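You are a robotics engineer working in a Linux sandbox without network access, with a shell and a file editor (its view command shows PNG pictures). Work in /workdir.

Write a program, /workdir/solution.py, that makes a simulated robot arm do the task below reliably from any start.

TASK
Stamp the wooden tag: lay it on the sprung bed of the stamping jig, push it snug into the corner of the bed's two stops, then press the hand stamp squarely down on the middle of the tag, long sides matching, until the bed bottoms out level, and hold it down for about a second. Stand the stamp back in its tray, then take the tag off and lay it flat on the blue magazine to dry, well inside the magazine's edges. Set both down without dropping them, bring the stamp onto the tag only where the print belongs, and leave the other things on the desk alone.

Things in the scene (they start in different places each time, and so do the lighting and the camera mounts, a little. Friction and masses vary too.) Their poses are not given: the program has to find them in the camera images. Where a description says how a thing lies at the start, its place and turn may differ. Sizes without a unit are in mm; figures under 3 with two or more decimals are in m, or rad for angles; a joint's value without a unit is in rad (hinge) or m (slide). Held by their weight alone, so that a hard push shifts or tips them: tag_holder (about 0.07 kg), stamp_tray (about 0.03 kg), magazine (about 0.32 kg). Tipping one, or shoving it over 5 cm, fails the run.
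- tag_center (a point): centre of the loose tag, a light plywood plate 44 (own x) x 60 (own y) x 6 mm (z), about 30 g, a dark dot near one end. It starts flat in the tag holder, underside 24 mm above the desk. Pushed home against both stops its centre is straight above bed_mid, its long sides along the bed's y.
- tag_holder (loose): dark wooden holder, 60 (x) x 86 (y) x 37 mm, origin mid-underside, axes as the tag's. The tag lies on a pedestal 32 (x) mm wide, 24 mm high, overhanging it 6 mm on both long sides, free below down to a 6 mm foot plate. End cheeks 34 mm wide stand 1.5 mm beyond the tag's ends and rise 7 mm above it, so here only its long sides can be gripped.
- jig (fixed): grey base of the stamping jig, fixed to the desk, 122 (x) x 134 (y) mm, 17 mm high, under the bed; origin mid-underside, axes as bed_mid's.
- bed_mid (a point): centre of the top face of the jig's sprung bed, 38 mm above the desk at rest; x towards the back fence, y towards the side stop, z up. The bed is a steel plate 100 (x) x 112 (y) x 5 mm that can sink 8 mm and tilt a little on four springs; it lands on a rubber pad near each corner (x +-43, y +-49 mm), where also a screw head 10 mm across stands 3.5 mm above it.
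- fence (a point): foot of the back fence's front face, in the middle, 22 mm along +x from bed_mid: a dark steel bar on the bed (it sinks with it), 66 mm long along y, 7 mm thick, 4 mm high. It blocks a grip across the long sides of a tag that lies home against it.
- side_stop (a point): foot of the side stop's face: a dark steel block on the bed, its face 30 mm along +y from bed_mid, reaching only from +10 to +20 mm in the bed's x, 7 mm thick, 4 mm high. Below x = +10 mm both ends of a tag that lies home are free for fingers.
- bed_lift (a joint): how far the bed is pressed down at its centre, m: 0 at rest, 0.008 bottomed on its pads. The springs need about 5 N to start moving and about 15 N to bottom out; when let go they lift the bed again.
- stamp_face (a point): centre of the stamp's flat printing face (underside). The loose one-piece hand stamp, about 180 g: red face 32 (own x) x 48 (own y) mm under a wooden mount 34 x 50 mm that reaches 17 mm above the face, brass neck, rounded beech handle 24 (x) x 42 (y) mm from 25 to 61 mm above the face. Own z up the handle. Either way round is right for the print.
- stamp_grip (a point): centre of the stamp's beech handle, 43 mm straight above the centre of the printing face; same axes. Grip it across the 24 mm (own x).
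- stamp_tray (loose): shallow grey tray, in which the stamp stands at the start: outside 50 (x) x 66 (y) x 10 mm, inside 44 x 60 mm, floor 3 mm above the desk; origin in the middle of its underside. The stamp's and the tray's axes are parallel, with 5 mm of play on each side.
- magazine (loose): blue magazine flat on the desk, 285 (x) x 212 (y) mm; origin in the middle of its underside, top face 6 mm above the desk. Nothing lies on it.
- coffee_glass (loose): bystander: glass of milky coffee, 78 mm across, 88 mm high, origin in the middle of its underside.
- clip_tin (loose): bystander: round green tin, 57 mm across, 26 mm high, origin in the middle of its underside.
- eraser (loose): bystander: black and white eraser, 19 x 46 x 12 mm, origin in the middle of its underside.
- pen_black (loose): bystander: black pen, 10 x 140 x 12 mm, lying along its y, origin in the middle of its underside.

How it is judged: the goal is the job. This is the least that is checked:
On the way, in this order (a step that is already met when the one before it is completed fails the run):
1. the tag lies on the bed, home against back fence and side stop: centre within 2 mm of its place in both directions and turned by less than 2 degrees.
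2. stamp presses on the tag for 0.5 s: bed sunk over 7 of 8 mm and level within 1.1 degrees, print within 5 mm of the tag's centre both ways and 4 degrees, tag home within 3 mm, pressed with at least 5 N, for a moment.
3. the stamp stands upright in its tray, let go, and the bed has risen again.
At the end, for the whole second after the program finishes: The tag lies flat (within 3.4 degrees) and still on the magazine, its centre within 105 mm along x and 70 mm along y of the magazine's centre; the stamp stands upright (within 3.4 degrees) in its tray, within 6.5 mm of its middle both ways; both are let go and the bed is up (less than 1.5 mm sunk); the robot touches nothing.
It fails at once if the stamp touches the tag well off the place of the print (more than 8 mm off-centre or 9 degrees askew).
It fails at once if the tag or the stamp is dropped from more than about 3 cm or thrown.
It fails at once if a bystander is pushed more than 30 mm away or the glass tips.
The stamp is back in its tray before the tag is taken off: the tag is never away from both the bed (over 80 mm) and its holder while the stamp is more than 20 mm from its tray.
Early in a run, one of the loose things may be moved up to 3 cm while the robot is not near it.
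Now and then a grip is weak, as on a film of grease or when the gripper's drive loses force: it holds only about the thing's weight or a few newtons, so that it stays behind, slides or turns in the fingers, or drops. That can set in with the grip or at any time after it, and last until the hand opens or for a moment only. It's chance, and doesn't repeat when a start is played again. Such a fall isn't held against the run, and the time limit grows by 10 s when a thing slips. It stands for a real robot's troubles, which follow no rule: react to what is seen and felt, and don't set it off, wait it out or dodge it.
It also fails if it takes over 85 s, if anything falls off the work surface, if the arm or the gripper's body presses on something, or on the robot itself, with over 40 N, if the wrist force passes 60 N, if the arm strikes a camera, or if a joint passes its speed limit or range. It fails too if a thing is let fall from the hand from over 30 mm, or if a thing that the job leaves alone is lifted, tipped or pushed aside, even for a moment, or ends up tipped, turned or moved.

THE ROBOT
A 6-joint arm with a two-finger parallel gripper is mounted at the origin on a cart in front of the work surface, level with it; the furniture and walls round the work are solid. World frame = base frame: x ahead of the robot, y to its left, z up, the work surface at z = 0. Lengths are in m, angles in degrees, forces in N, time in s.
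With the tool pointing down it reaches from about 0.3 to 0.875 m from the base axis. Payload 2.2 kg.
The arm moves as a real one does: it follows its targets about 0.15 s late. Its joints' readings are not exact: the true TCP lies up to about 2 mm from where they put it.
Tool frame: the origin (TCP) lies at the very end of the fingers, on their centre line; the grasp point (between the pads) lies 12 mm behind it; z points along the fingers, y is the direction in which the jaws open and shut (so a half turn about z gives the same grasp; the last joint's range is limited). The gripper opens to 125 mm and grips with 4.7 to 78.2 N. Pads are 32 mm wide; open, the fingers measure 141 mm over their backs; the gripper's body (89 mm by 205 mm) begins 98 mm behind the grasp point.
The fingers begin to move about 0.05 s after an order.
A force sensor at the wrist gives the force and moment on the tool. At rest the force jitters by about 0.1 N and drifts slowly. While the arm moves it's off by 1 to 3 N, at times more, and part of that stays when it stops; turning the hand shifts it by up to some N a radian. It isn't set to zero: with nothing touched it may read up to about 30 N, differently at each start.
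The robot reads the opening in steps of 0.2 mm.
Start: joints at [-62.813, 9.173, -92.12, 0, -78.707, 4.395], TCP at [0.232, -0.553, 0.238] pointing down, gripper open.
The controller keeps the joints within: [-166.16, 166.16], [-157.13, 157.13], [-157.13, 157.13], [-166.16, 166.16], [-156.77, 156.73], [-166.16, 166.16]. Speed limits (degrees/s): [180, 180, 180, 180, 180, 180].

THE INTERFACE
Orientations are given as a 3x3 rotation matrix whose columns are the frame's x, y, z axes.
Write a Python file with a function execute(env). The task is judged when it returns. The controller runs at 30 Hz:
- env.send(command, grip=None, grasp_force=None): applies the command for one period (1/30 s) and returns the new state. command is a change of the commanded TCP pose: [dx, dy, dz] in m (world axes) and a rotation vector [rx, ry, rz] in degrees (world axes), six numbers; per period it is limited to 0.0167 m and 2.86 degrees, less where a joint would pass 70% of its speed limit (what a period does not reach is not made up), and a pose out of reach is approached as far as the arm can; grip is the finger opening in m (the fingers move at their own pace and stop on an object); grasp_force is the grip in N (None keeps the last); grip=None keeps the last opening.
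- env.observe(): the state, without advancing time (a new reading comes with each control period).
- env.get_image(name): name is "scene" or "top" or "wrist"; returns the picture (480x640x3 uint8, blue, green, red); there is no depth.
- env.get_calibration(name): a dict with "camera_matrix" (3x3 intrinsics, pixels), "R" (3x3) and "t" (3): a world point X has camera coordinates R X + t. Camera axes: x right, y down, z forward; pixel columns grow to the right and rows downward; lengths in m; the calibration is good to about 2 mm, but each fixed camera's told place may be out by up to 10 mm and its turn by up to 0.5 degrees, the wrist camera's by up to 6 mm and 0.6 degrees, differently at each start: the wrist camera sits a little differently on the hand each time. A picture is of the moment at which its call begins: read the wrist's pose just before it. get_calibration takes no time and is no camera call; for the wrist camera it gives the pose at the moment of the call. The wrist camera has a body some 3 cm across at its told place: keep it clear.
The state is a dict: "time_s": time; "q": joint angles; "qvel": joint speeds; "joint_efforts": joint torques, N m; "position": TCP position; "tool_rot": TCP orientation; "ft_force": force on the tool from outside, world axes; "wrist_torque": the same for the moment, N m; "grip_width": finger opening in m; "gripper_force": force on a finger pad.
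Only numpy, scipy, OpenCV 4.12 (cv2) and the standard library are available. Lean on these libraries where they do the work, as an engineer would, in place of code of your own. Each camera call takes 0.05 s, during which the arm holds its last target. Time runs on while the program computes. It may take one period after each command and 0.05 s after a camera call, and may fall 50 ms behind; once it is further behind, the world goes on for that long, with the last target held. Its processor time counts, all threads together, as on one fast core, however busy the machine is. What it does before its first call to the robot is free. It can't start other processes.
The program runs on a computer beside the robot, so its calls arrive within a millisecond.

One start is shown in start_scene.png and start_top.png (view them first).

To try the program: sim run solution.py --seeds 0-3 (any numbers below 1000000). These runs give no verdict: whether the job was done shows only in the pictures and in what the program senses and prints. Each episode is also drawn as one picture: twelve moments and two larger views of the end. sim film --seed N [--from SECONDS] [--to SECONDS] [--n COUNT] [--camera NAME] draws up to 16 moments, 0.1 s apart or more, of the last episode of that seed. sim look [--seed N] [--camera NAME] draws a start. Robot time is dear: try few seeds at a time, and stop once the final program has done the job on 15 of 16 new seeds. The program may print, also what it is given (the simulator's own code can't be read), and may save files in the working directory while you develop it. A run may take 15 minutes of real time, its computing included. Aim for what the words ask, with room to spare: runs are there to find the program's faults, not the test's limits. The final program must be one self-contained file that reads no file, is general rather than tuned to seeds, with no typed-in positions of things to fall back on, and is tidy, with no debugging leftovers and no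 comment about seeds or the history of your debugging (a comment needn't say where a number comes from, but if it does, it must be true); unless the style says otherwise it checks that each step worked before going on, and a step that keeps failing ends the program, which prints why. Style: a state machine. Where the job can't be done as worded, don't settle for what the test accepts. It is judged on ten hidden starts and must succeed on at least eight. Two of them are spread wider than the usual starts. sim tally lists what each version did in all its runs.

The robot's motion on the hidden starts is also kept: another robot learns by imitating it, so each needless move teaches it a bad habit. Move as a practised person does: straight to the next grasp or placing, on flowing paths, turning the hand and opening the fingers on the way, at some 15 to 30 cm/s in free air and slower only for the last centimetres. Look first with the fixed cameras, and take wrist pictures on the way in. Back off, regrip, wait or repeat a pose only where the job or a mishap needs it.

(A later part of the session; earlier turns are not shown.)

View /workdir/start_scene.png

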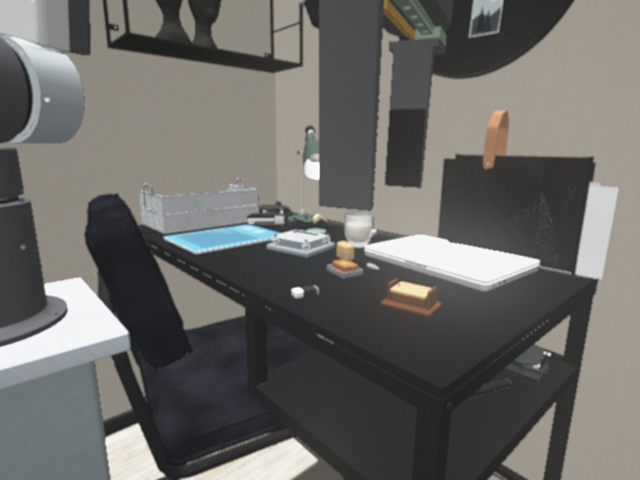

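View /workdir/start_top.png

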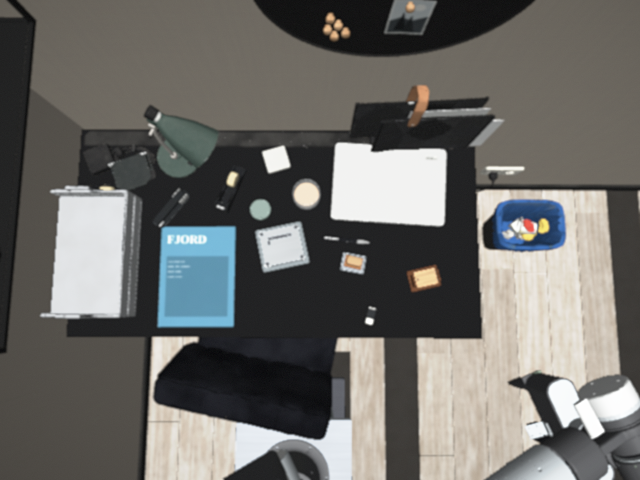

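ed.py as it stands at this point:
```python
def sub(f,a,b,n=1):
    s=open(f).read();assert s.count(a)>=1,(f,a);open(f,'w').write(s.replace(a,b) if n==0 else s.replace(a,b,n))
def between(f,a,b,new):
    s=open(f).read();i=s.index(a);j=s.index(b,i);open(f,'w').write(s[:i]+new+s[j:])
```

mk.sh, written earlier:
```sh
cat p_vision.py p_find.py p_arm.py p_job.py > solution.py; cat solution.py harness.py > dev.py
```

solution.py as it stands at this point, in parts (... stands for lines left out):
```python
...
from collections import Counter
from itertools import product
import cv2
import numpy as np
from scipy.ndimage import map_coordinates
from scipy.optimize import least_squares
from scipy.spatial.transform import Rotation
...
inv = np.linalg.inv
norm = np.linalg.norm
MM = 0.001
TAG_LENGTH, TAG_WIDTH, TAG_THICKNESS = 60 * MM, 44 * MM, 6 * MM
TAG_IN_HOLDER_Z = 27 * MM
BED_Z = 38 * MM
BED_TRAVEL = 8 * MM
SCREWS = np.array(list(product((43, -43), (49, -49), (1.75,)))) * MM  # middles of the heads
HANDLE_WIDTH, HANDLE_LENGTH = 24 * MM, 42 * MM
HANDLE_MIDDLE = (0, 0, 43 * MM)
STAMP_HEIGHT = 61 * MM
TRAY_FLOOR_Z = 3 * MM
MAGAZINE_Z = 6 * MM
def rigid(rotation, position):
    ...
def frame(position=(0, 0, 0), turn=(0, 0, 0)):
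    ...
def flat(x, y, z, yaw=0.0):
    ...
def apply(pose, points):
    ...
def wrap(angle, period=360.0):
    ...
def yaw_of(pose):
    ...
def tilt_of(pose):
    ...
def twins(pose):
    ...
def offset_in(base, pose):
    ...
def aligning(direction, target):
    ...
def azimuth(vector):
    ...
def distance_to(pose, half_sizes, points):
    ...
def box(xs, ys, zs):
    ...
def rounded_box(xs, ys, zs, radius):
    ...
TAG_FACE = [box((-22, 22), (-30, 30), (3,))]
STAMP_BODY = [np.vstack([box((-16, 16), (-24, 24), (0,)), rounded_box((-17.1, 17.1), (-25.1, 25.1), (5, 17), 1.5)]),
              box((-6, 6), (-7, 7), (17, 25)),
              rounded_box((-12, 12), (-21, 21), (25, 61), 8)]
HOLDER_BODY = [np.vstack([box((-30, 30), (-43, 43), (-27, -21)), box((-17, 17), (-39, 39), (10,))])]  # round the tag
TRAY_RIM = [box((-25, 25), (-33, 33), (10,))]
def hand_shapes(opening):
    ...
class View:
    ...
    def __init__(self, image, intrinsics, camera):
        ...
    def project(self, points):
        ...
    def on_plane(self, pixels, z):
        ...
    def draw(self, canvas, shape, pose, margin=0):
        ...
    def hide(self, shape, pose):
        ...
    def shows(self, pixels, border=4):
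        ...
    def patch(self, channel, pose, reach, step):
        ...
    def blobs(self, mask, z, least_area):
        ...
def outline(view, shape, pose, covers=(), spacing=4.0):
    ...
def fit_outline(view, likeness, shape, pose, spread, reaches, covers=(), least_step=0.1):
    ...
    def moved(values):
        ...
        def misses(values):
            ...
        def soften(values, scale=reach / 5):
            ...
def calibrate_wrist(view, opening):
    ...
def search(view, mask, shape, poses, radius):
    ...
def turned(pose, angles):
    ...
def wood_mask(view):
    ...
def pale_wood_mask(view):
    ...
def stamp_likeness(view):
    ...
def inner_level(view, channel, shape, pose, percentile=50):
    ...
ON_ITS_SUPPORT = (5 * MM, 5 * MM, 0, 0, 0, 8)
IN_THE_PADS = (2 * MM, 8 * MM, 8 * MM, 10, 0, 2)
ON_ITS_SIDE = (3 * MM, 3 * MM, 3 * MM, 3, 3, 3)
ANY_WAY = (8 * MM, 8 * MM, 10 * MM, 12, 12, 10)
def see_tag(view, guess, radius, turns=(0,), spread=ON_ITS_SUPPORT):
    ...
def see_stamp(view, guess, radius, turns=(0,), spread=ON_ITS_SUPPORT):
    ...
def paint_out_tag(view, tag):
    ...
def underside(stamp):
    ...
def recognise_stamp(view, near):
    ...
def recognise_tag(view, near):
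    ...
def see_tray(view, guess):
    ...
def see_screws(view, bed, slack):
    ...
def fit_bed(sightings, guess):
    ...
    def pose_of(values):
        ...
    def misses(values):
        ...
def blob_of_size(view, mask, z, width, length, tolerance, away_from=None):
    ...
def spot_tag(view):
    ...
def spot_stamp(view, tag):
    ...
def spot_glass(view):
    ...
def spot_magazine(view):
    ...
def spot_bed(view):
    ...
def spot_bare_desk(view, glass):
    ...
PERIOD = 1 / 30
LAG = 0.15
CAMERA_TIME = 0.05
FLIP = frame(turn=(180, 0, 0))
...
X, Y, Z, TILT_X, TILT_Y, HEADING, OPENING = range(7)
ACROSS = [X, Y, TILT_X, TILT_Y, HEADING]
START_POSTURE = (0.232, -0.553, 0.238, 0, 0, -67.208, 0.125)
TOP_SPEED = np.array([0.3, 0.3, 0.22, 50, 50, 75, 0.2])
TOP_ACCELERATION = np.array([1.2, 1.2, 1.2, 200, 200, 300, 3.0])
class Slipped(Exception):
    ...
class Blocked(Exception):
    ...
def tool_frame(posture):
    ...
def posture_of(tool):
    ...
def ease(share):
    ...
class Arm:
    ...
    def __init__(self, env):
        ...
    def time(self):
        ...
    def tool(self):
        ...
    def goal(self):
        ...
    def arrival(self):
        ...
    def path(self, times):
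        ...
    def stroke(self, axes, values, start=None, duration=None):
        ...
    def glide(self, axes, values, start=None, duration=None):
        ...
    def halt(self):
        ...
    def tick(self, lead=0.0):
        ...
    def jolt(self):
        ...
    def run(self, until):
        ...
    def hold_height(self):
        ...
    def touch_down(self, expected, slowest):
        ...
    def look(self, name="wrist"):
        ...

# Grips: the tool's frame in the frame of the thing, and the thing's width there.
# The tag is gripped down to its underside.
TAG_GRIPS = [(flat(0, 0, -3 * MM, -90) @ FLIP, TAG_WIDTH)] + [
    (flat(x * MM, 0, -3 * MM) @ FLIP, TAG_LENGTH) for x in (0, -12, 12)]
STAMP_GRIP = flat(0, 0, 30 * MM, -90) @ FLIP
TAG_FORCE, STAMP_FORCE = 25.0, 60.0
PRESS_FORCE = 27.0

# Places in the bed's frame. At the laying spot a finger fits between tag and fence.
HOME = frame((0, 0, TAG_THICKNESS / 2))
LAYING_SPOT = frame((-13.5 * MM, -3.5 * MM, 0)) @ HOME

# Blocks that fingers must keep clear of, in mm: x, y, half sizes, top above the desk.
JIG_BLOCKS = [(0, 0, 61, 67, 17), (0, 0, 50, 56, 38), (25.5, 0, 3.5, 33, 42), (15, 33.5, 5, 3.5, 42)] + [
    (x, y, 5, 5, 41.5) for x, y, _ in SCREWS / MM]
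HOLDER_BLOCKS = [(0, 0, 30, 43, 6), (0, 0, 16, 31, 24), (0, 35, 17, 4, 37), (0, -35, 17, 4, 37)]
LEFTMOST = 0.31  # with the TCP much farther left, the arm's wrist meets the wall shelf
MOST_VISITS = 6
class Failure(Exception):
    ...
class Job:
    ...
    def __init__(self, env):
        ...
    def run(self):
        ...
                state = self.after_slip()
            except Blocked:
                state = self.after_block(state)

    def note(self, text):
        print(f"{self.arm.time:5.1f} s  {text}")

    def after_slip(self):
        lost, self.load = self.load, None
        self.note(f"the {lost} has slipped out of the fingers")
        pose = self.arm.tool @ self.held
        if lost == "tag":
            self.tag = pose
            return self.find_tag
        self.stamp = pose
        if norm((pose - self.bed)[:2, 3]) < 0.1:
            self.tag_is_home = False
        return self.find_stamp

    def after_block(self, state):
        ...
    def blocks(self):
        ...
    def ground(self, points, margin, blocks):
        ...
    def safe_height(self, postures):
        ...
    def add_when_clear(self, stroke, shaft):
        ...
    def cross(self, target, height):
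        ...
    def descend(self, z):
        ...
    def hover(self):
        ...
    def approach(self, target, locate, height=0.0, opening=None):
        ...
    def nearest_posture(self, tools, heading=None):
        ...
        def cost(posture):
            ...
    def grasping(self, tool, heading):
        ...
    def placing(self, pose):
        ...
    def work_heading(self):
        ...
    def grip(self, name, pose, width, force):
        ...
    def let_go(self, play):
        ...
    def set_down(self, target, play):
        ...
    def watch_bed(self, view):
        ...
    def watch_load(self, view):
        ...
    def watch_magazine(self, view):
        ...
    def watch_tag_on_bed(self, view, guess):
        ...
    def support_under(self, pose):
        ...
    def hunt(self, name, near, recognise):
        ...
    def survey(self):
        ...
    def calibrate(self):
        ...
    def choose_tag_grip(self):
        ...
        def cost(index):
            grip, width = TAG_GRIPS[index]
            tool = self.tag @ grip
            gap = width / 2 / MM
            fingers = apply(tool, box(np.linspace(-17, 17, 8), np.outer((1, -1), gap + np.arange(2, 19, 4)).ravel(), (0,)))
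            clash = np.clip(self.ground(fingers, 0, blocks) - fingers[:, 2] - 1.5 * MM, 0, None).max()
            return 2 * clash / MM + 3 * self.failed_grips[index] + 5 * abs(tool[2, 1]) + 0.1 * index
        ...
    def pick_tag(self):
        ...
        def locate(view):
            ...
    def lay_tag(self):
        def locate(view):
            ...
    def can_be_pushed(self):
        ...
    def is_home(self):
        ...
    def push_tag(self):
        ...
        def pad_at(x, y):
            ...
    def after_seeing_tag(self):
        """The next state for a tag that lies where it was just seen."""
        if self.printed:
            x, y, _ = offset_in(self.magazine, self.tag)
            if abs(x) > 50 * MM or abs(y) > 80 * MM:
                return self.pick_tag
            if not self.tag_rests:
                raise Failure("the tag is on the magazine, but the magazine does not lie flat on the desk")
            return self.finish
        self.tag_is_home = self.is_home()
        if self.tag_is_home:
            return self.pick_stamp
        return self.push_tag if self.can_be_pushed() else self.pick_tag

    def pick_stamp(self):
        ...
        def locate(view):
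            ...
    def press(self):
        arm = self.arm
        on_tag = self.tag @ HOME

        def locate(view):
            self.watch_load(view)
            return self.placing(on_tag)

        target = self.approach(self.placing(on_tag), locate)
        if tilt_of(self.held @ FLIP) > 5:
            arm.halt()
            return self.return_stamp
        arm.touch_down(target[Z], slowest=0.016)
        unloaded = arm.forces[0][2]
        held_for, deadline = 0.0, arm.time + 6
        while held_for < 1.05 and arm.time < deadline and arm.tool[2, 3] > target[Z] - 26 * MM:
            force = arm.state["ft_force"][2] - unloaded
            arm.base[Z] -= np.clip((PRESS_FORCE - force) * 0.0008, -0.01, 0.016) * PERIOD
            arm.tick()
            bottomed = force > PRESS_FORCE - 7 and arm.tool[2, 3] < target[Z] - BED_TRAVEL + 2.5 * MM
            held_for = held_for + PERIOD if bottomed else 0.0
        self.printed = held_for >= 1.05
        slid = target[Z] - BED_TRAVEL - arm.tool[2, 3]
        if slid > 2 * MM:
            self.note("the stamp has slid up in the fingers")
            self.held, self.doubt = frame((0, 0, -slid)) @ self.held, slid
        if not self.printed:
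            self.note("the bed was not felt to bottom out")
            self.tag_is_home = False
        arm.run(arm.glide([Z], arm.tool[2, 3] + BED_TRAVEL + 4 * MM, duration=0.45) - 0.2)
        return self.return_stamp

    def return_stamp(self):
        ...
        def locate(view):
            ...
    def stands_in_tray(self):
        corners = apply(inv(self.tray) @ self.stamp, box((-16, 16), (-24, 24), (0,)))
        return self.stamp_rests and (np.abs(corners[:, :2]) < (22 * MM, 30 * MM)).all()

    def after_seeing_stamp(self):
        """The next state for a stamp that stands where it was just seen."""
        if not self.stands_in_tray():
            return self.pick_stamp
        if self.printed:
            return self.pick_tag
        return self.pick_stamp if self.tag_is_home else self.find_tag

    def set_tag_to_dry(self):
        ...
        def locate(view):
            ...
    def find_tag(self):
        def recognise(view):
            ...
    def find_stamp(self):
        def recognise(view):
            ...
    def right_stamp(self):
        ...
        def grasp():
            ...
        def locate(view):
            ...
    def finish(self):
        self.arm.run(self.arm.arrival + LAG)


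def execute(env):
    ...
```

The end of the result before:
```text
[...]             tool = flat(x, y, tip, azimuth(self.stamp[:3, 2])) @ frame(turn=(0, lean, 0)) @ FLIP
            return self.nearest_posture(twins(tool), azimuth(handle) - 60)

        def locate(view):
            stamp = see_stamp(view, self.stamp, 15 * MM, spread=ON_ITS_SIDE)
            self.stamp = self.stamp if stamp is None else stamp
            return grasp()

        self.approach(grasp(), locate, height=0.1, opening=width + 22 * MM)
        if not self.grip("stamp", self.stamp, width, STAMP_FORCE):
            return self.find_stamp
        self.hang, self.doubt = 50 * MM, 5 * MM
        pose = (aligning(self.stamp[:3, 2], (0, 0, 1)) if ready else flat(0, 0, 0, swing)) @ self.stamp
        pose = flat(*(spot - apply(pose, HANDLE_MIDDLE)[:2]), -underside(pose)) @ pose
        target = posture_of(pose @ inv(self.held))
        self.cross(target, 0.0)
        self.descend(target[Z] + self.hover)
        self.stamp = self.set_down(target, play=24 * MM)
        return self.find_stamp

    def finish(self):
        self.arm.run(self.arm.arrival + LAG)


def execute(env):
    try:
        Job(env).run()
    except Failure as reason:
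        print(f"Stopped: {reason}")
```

```bash
cd /workdir; python3 - <<'E'
from ed import *
J='p_job.py'
sub(J,'''            gap = width / 2 / MM
            fingers = apply(tool, box(np.linspace(-17, 17, 8), np.outer((1, -1), gap + np.arange(2, 19, 4)).ravel(), (0,)))
''','''            swept = width / 2 / MM + np.arange(2, 19, 4)
            fingers = apply(tool, box(np.linspace(-17, 17, 8), np.r_[swept, -swept], (0,)))
''')
sub(J,'(22 * MM, 30 * MM)','(21.5 * MM, 29.5 * MM)')
between(J,'        arm.touch_down(target[Z], slowest=0.016)','        if not self.printed:\n            self.note("the bed','''        felt = arm.touch_down(target[Z], slowest=0.016)
        bottom = (arm.tool[2, 3] if felt else target[Z]) - BED_TRAVEL
        unloaded = arm.forces[0][2]
        held_for, deadline = 0.0, arm.time + 6
        # In a weak grip the stamp rides up until the fingertips bear on its mount, and the press goes on.
        while held_for < PRESS_TIME and arm.time < deadline and arm.tool[2, 3] > on_tag[2, 3] + 4 * MM:
            force = arm.state["ft_force"][2] - unloaded
            arm.base[Z] -= np.clip((PRESS_FORCE - force) * 0.0008, -0.01, 0.016) * PERIOD
            arm.tick()
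            bottomed = force > 0.75 * PRESS_FORCE and arm.tool[2, 3] < bottom + 2 * MM
            held_for = held_for + PERIOD if bottomed else 0.0
        self.printed = held_for >= PRESS_TIME
        slid = target[Z] - BED_TRAVEL - arm.tool[2, 3]
        if abs(slid) > 2.5 * MM:
            self.note("the stamp has slid in the fingers")
            self.held, self.doubt = frame((0, 0, -slid)) @ self.held, max(slid, 0.0)
''')
sub(J,'PRESS_FORCE = 27.0','PRESS_FORCE, PRESS_TIME = 27.0, 1.05')
E
sh mk.sh; wc -l p_*.py; grep -n "^def \|^class " solution.py | wc -l;  grep -o "def [a-z_]*" solution.py | sort | uniq -d; sed -n 1,135p solution.py
```

```bash
cd /workdir; cat dev.py faults.py > f2.py; cat >> f2.py <<'E'
_inject('return_stamp',[lambda j:(B(j,0,0,6,0),.002),lambda j:(j.tray@flat(-.005,.075,.011,20)@frame(turn=(48,0,0))@frame((0,0.012,0.012)),.004)])
E
sim run f2.py --seeds 6-6
```

```text
  167 p_arm.py
  248 p_find.py
  620 p_job.py
  286 p_vision.py
 1321 total
50
def __init__
def cost
def locate
def misses
def recognise
def run
"""Stamp the wooden tag on the sprung jig, then lay it on the magazine to dry.

The top camera finds everything roughly. On the way in to each thing the wrist
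camera, calibrated against the robot's own fingers, fits that thing's outline.
The hand's path is a sum of overlapping smooth strokes, so that rising, crossing,
correcting and descending flow into each other. Class Job is the state machine.

Lengths are in m, angles in degrees, and frames are 4x4 matrices.
"""
from collections import Counter
from itertools import product

import cv2
import numpy as np
from scipy.ndimage import map_coordinates
from scipy.optimize import least_squares
from scipy.spatial.transform import Rotation

cv2.setNumThreads(1)
inv = np.linalg.inv
norm = np.linalg.norm
MM = 0.001

TAG_LENGTH, TAG_WIDTH, TAG_THICKNESS = 60 * MM, 44 * MM, 6 * MM
TAG_IN_HOLDER_Z = 27 * MM
BED_Z = 38 * MM
BED_TRAVEL = 8 * MM
SCREWS = np.array(list(product((43, -43), (49, -49), (1.75,)))) * MM  # middles of the heads
HANDLE_WIDTH, HANDLE_LENGTH = 24 * MM, 42 * MM
HANDLE_MIDDLE = (0, 0, 43 * MM)
STAMP_HEIGHT = 61 * MM
TRAY_FLOOR_Z = 3 * MM
MAGAZINE_Z = 6 * MM


# ------------------------------------------------------------------ geometry

def rigid(rotation, position):
    result = np.eye(4)
    result[:3, :3], result[:3, 3] = rotation, position
    return result


def frame(position=(0, 0, 0), turn=(0, 0, 0)):
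    """Frame from a position and a rotation vector."""
    return rigid(cv2.Rodrigues(np.radians(np.array(turn, float)))[0], position)


def flat(x, y, z, yaw=0.0):
    return frame((x, y, z), (0, 0, yaw))


def apply(pose, points):
    return np.asarray(points) @ pose[:3, :3].T + pose[:3, 3]


def wrap(angle, period=360.0):
    return (angle + period / 2) % period - period / 2


def yaw_of(pose):
    return np.degrees(np.arctan2(pose[1, 0] - pose[0, 1], pose[0, 0] + pose[1, 1]))


def tilt_of(pose):
    return np.degrees(np.arccos(np.clip(pose[2, 2], -1, 1)))


def twins(pose):
    """The pose and the same half a turn round."""
    return [pose, pose @ flat(0, 0, 0, 180)]


def offset_in(base, pose):
    """x, y and yaw of a pose in a base frame, counting half a turn as none."""
    local = inv(base) @ pose
    return local[0, 3], local[1, 3], wrap(yaw_of(local), 180)


def aligning(direction, target):
    """The shortest turn that takes one direction to another, as a frame."""
    return rigid(Rotation.align_vectors(target, direction)[0].as_matrix(), (0, 0, 0))


def azimuth(vector):
    return np.degrees(np.arctan2(vector[1], vector[0]))


def distance_to(pose, half_sizes, points):
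    """How far points are, seen from above, from a rectangle."""
    local = (points[:, :2] - pose[:2, 3]) @ flat(0, 0, 0, yaw_of(pose))[:2, :2]
    return norm(np.clip(np.abs(local) - half_sizes, 0, None), axis=1)


def box(xs, ys, zs):
    """Corners of a box given in mm."""
    return np.array(list(product(xs, ys, zs)), float) * MM


def rounded_box(xs, ys, zs, radius):
    """Points on the surface of a box with rounded edges, given in mm."""
    core = box(*[(low + radius, high - radius) for low, high in (xs, ys, zs)])
    rays = np.array([ray for ray in product((0, 1, 2), repeat=3) if max(ray) == 2], float)
    rays *= radius * MM / norm(rays, axis=1, keepdims=True)
    return np.vstack([corner + rays * np.sign(corner - core.mean(0)) for corner in core])


# A shape is a list of convex parts, each given by its corner points.
TAG_FACE = [box((-22, 22), (-30, 30), (3,))]
STAMP_BODY = [np.vstack([box((-16, 16), (-24, 24), (0,)), rounded_box((-17.1, 17.1), (-25.1, 25.1), (5, 17), 1.5)]),
              box((-6, 6), (-7, 7), (17, 25)),
              rounded_box((-12, 12), (-21, 21), (25, 61), 8)]
HOLDER_BODY = [np.vstack([box((-30, 30), (-43, 43), (-27, -21)), box((-17, 17), (-39, 39), (10,))])]  # round the tag
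TRAY_RIM = [box((-25, 25), (-33, 33), (10,))]


def hand_shapes(opening):
    """What the wrist camera sees of the hand, in the tool frame: pads and body, and the fingers."""
    gap = opening / 2 / MM
    pad = box((-15, 15), (gap, gap + 3), (-0.2, -48))
    finger = np.vstack([box((-15.8, 15.8), (gap + 3, gap + 7.1), (0,)),
                        box((-15.8, 15.8), (gap + 3, gap + 12.2), (-100,))])
    body = box((-10, 22.6), (-70, 70), (-122.4,))
    return [pad, pad * (1, -1, 1), body], [finger, finger * (1, -1, 1)]


# -------------------------------------------------------------------- vision

class View:
    """A picture, the camera that took it, and the pixels that the hand hides."""

    def __init__(self, image, intrinsics, camera):
        self.image = image
        self.intrinsics = intrinsics
        self.camera = camera
```

```text
seed 6: ran (43.61 s, 0.47 s of it while the program computed)
  peaks (forces smoothed over 0.04 s; joint_speed as a share of its limit): {'wrist_N': 26.25, 'joint_speed': 0.53}
  printed:
      0.0 s  survey
          magazine [545.9, 239.1, 6.0, -82.4, 0.0]
      0.1 s  calibrate
      0.1 s  pick_tag
          grip True err [ 0.9 -0.9  1.7] held [-1.3, 0.0, -1.3, -90.0, 0.1] w 43.7
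      3.0 s  lay_tag
          touch True 0.3 4.3N
          onbed True [-11.9, -4.5, 3.0, 0.1, 0.0] bed [550.7, -143.2, 37.5, 3.1, 0.0]
      5.3 s  push_tag
          onbed True [0.1, -0.4, 3.0, -0.1, 0.0] bed [550.7, -143.2, 37.5, 3.1, 0.0]
      7.1 s  pick_stamp
          grip True err [ 1.  -0.   1.4] held [-0.1, 0.0, 31.4, -90.0, 0.0] w 23.8
      9.3 s  press
          touch True -0.1 4.7N
     13.6 s  return_stamp
       DROP at [550.7, -143.2, 43.5, 3.1, 0.0]
     15.0 s  the stamp has slipped out of the fingers
     15.0 s  find_stamp
          hunt [550.6, -141.4, 46.0, 2.9, 4.0]
          tray False [23.3, 281.6, 43.5, -1.9, 0.0]
     16.1 s  pick_stamp
          grip True err [ 1.  -0.2  1.5] held [-0.3, 0.0, 31.5, -90.0, 0.0] w 23.8
     17.3 s  return_stamp
       DROP at [540.0, -351.4, 27.9, 24.7, 48.0]
     20.0 s  the stamp has slipped out of the fingers
     20.0 s  find_stamp
          hunt [548.2, -363.3, 28.3, 19.7, 75.4]
     21.5 s  right_stamp
          grip True err [ 1.3 -0.5  2. ] held [-42.2, 0.0, 5.9, -90.0, 74.0] w 23.8
          touch True 2.7 4.3N
     25.2 s  find_stamp
          hunt [482.4, -309.0, 31.3, -34.0, 94.6]
     26.2 s  right_stamp
          grip True err [ 1.1 -0.6  1.6] held [-37.4, 0.0, 23.0, -90.0, 50.1] w 23.8
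          touch True 4.4 4.4N
     31.1 s  find_stamp
          hunt [460.1, -337.3, 9.8, 143.6, 1.4]
          tray False [-82.2, 96.4, -0.0, 139.0, 0.0]
     32.5 s  pick_stamp
          grip True err [ 1.1 -0.5  1.6] held [0.2, 0.0, 31.6, 90.0, 0.0] w 23.8
     33.7 s  return_stamp
          touch True 0.3 7.8N
          magazine [569.4, 236.6, 6.0, -82.4, 0.0]
          tray True [1.8, -0.1, 3.0, 179.9, 0.0]
          tray True [1.8, -0.1, 3.0, 179.9, 0.0]
     36.3 s  pick_tag
          grip True err [ 1.2 -0.9  1.7] held [10.8, 0.0, -1.3, -0.0, 0.1] w 59.7
     38.7 s  set_tag_to_dry
          touch True -0.1 4.9N
     42.1 s  finish
          mag [19.6, -0.8, 3.0, 85.9, 0.0]
    d/r_016_3248.pkl
seed 6 drawn, picture: /workdir/pics/film_19_6.png
1 run
```

```bash
cd /workdir; python3 - <<'E'
from ed import *
J='p_job.py'
sub(J,'''    def after_slip(self):''','''    def note_offset(self, what, base, pose):
        x, y, yaw = offset_in(base, pose)
        self.note(f"{what}: {x / MM:+.1f} mm, {y / MM:+.1f} mm, {yaw:+.1f} degrees")

    def after_slip(self):''')
sub(J,'''        if self.tag_is_home:
            return self.pick_stamp
''','''        if self.tag_is_home:
            self.note_offset("tag from its home", self.bed, self.tag)
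            return self.pick_stamp
''')
sub(J,'''            return self.pick_stamp
        if self.printed:
''','''            return self.pick_stamp
        self.note_offset("stamp from the tray's middle", self.tray, self.stamp)
        if self.printed:
''')
sub(J,'''        self.arm.run(self.arm.arrival + LAG)
''','''        self.note_offset("tag from the magazine's middle", self.magazine, self.tag)
        self.arm.run(self.arm.arrival + LAG)
''')
sub(J,'''        if not self.printed:
            self.note("the bed was''','''        if self.printed:
            sunk = bottom + BED_TRAVEL - arm.tool[2, 3]
            self.note(f"pressed {sunk / MM:.1f} mm down with {arm.state['ft_force'][2] - unloaded:.0f} N")
        else:
            self.note("the bed was''')
sub('p_vision.py','        self.image = image\n','')
sub('p_vision.py','''STAMP_BODY = [np.vstack([box((-16, 16), (-24, 24), (0,)), rounded_box(''','''STAMP_BODY = [np.vstack([box((-16, 16), (-24, 24), (0,)),
                         rounded_box(''')
sub('p_vision.py','''HOLDER_BODY = [np.vstack([box((-30, 30), (-43, 43), (-27, -21)), box((-17, 17), (-39, 39), (10,))])]  # round the tag
''','''HOLDER_BODY = [np.vstack([box((-30, 30), (-43, 43), (-27, -21)),  # measured from the tag in it
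                          box((-17, 17), (-39, 39), (10,))])]
''')
E
sh mk.sh; sim run solution.py --seeds 200-207 | grep -v "drawn"
```

```text
seed 200: ran (24.34 s, 0.07 s of it while the program computed)
  peaks (forces smoothed over 0.04 s; joint_speed as a share of its limit): {'wrist_N': 26.48, 'joint_speed': 0.3}
  printed:
      0.0 s  survey
      0.1 s  calibrate
      0.1 s  pick_tag
      3.0 s  lay_tag
      5.7 s  push_tag
      7.5 s  tag from its home: -0.1 mm, -0.2 mm, -0.3 degrees
      7.5 s  pick_stamp
      9.7 s  press
     13.7 s  pressed 7.9 mm down with 28 N
     13.9 s  return_stamp
     16.9 s  stamp from the tray's middle: +1.9 mm, -1.7 mm, -0.4 degrees
     16.9 s  pick_tag
     19.7 s  set_tag_to_dry
     22.9 s  finish
     22.9 s  tag from the magazine's middle: +17.2 mm, +0.1 mm, +88.8 degrees
seed 201: ran (27.57 s, 0.11 s of it while the program computed)
  peaks (forces smoothed over 0.04 s; joint_speed as a share of its limit): {'wrist_N': 25.88, 'joint_speed': 0.33}
  printed:
      0.0 s  survey
      0.1 s  calibrate
      0.1 s  pick_tag
      2.7 s  lay_tag
      6.0 s  push_tag
      7.9 s  tag from its home: +0.0 mm, -0.2 mm, -0.3 degrees
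      7.9 s  pick_stamp
     11.1 s  press
     16.1 s  pressed 8.0 mm down with 28 N
     16.3 s  return_stamp
     20.2 s  stamp from the tray's middle: +1.5 mm, -1.2 mm, -0.4 degrees
     20.2 s  pick_tag
     23.4 s  set_tag_to_dry
     26.1 s  finish
     26.1 s  tag from the magazine's middle: +14.8 mm, -0.8 mm, +74.0 degrees
seed 202: ran (22.44 s, 0.11 s of it while the program computed)
  peaks (forces smoothed over 0.04 s; joint_speed as a share of its limit): {'wrist_N': 28.54, 'joint_speed': 0.41}
  printed:
      0.0 s  survey
      0.1 s  calibrate
      0.1 s  pick_tag
      2.6 s  lay_tag
      5.2 s  push_tag
      7.1 s  tag from its home: +0.1 mm, -0.6 mm, -0.0 degrees
      7.1 s  pick_stamp
      8.8 s  press
     12.3 s  pressed 7.8 mm down with 28 N
     12.6 s  return_stamp
     15.1 s  stamp from the tray's middle: +1.9 mm, -0.1 mm, +0.5 degrees
     15.1 s  pick_tag
     17.7 s  set_tag_to_dry
     21.0 s  finish
     21.0 s  tag from the magazine's middle: +15.1 mm, +0.3 mm, -89.4 degrees
seed 203: ran (26.87 s, 0.16 s of it while the program computed)
  peaks (forces smoothed over 0.04 s; joint_speed as a share of its limit): {'wrist_N': 26.24, 'joint_speed': 0.32}
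  printed:
      0.0 s  survey
      0.1 s  calibrate
      0.1 s  pick_tag
      2.6 s  lay_tag
      4.9 s  the bed's screws were not seen
      5.5 s  lay_tag
      6.9 s  push_tag
      8.7 s  tag from its home: +0.1 mm, -0.1 mm, -0.1 degrees
      8.7 s  pick_stamp
     10.6 s  press
     14.2 s  pressed 7.8 mm down with 28 N
     14.4 s  return_stamp
     17.1 s  stamp from the tray's middle: +1.5 mm, -0.5 mm, +0.3 degrees
     17.1 s  pick_tag
     19.8 s  set_tag_to_dry
     20.1 s  the tag has slipped out of the fingers
     20.1 s  find_tag
     21.0 s  pick_tag
     22.1 s  set_tag_to_dry
     23.8 s  the hand came down on something
     23.8 s  set_tag_to_dry
     24.9 s  find_tag
    Stopped: the tag is on the magazine, but the magazine does not lie flat on the desk
seed 204: ran (23.82 s, 0.12 s of it while the program computed)
  peaks (forces smoothed over 0.04 s; joint_speed as a share of its limit): {'wrist_N': 26.93, 'joint_speed': 0.33}
  printed:
      0.0 s  survey
      0.1 s  calibrate
      0.1 s  pick_tag
      3.4 s  lay_tag
      5.8 s  push_tag
      7.7 s  tag from its home: +0.1 mm, -0.3 mm, -0.1 degrees
      7.7 s  pick_stamp
      9.9 s  press
     13.9 s  pressed 7.9 mm down with 28 N
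     14.1 s  return_stamp
     17.2 s  stamp from the tray's middle: +2.0 mm, +0.1 mm, -0.0 degrees
     17.2 s  pick_tag
     19.7 s  set_tag_to_dry
     22.4 s  finish
     22.4 s  tag from the magazine's middle: +16.2 mm, +1.1 mm, +80.0 degrees
seed 205: ran (25.47 s, 0.16 s of it while the program computed)
  peaks (forces smoothed over 0.04 s; joint_speed as a share of its limit): {'wrist_N': 27.97, 'joint_speed': 0.35}
  printed:
      0.0 s  survey
      0.1 s  calibrate
      0.1 s  pick_tag
      2.4 s  lay_tag
      2.7 s  the tag has slipped out of the fingers
      2.7 s  find_tag
      3.7 s  pick_tag
      4.8 s  lay_tag
      8.2 s  push_tag
     10.0 s  tag from its home: -0.1 mm, -0.4 mm, -0.3 degrees
     10.0 s  pick_stamp
     12.0 s  press
     15.9 s  pressed 7.9 mm down with 28 N
     16.1 s  return_stamp
     18.9 s  stamp from the tray's middle: +1.7 mm, -0.1 mm, -0.0 degrees
     18.9 s  pick_tag
     21.3 s  set_tag_to_dry
     24.0 s  finish
     24.0 s  tag from the magazine's middle: +15.1 mm, +1.1 mm, +83.0 degrees
seed 206: ran (25.27 s, 0.11 s of it while the program computed)
  peaks (forces smoothed over 0.04 s; joint_speed as a share of its limit): {'wrist_N': 27.1, 'joint_speed': 0.34}
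  printed:
      0.0 s  survey
      0.1 s  calibrate
      0.1 s  pick_tag
      2.8 s  lay_tag
      5.5 s  push_tag
      7.4 s  tag from its home: +0.1 mm, -0.4 mm, -0.0 degrees
      7.4 s  pick_stamp
     10.0 s  press
     14.5 s  pressed 7.9 mm down with 29 N
     14.8 s  return_stamp
     18.3 s  stamp from the tray's middle: +1.7 mm, +0.4 mm, +0.0 degrees
     18.3 s  pick_tag
     21.0 s  set_tag_to_dry
     23.8 s  finish
     23.8 s  tag from the magazine's middle: +16.6 mm, +0.7 mm, +79.1 degrees
seed 207: ran (29.63 s, 0.25 s of it while the program computed)
  peaks (forces smoothed over 0.04 s; joint_speed as a share of its limit): {'wrist_N': 26.76, 'joint_speed': 0.37}
  printed:
      0.0 s  survey
      0.1 s  calibrate
      0.1 s  pick_tag
      3.2 s  lay_tag
      5.9 s  push_tag
      7.8 s  tag from its home: -0.1 mm, +0.1 mm, -0.2 degrees
      7.8 s  pick_stamp
     10.8 s  press
     11.3 s  the stamp has slipped out of the fingers
     11.3 s  find_stamp
     12.4 s  stamp from the tray's middle: -3.5 mm, -1.6 mm, +1.1 degrees
     12.4 s  pick_stamp
     13.6 s  press
     18.4 s  pressed 7.8 mm down with 28 N
     18.6 s  return_stamp
     22.4 s  stamp from the tray's middle: -1.7 mm, +0.3 mm, -0.3 degrees
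     22.4 s  pick_tag
     25.4 s  set_tag_to_dry
     28.2 s  finish
     28.2 s  tag from the magazine's middle: -20.0 mm, -1.6 mm, +88.5 degrees
8 run
```

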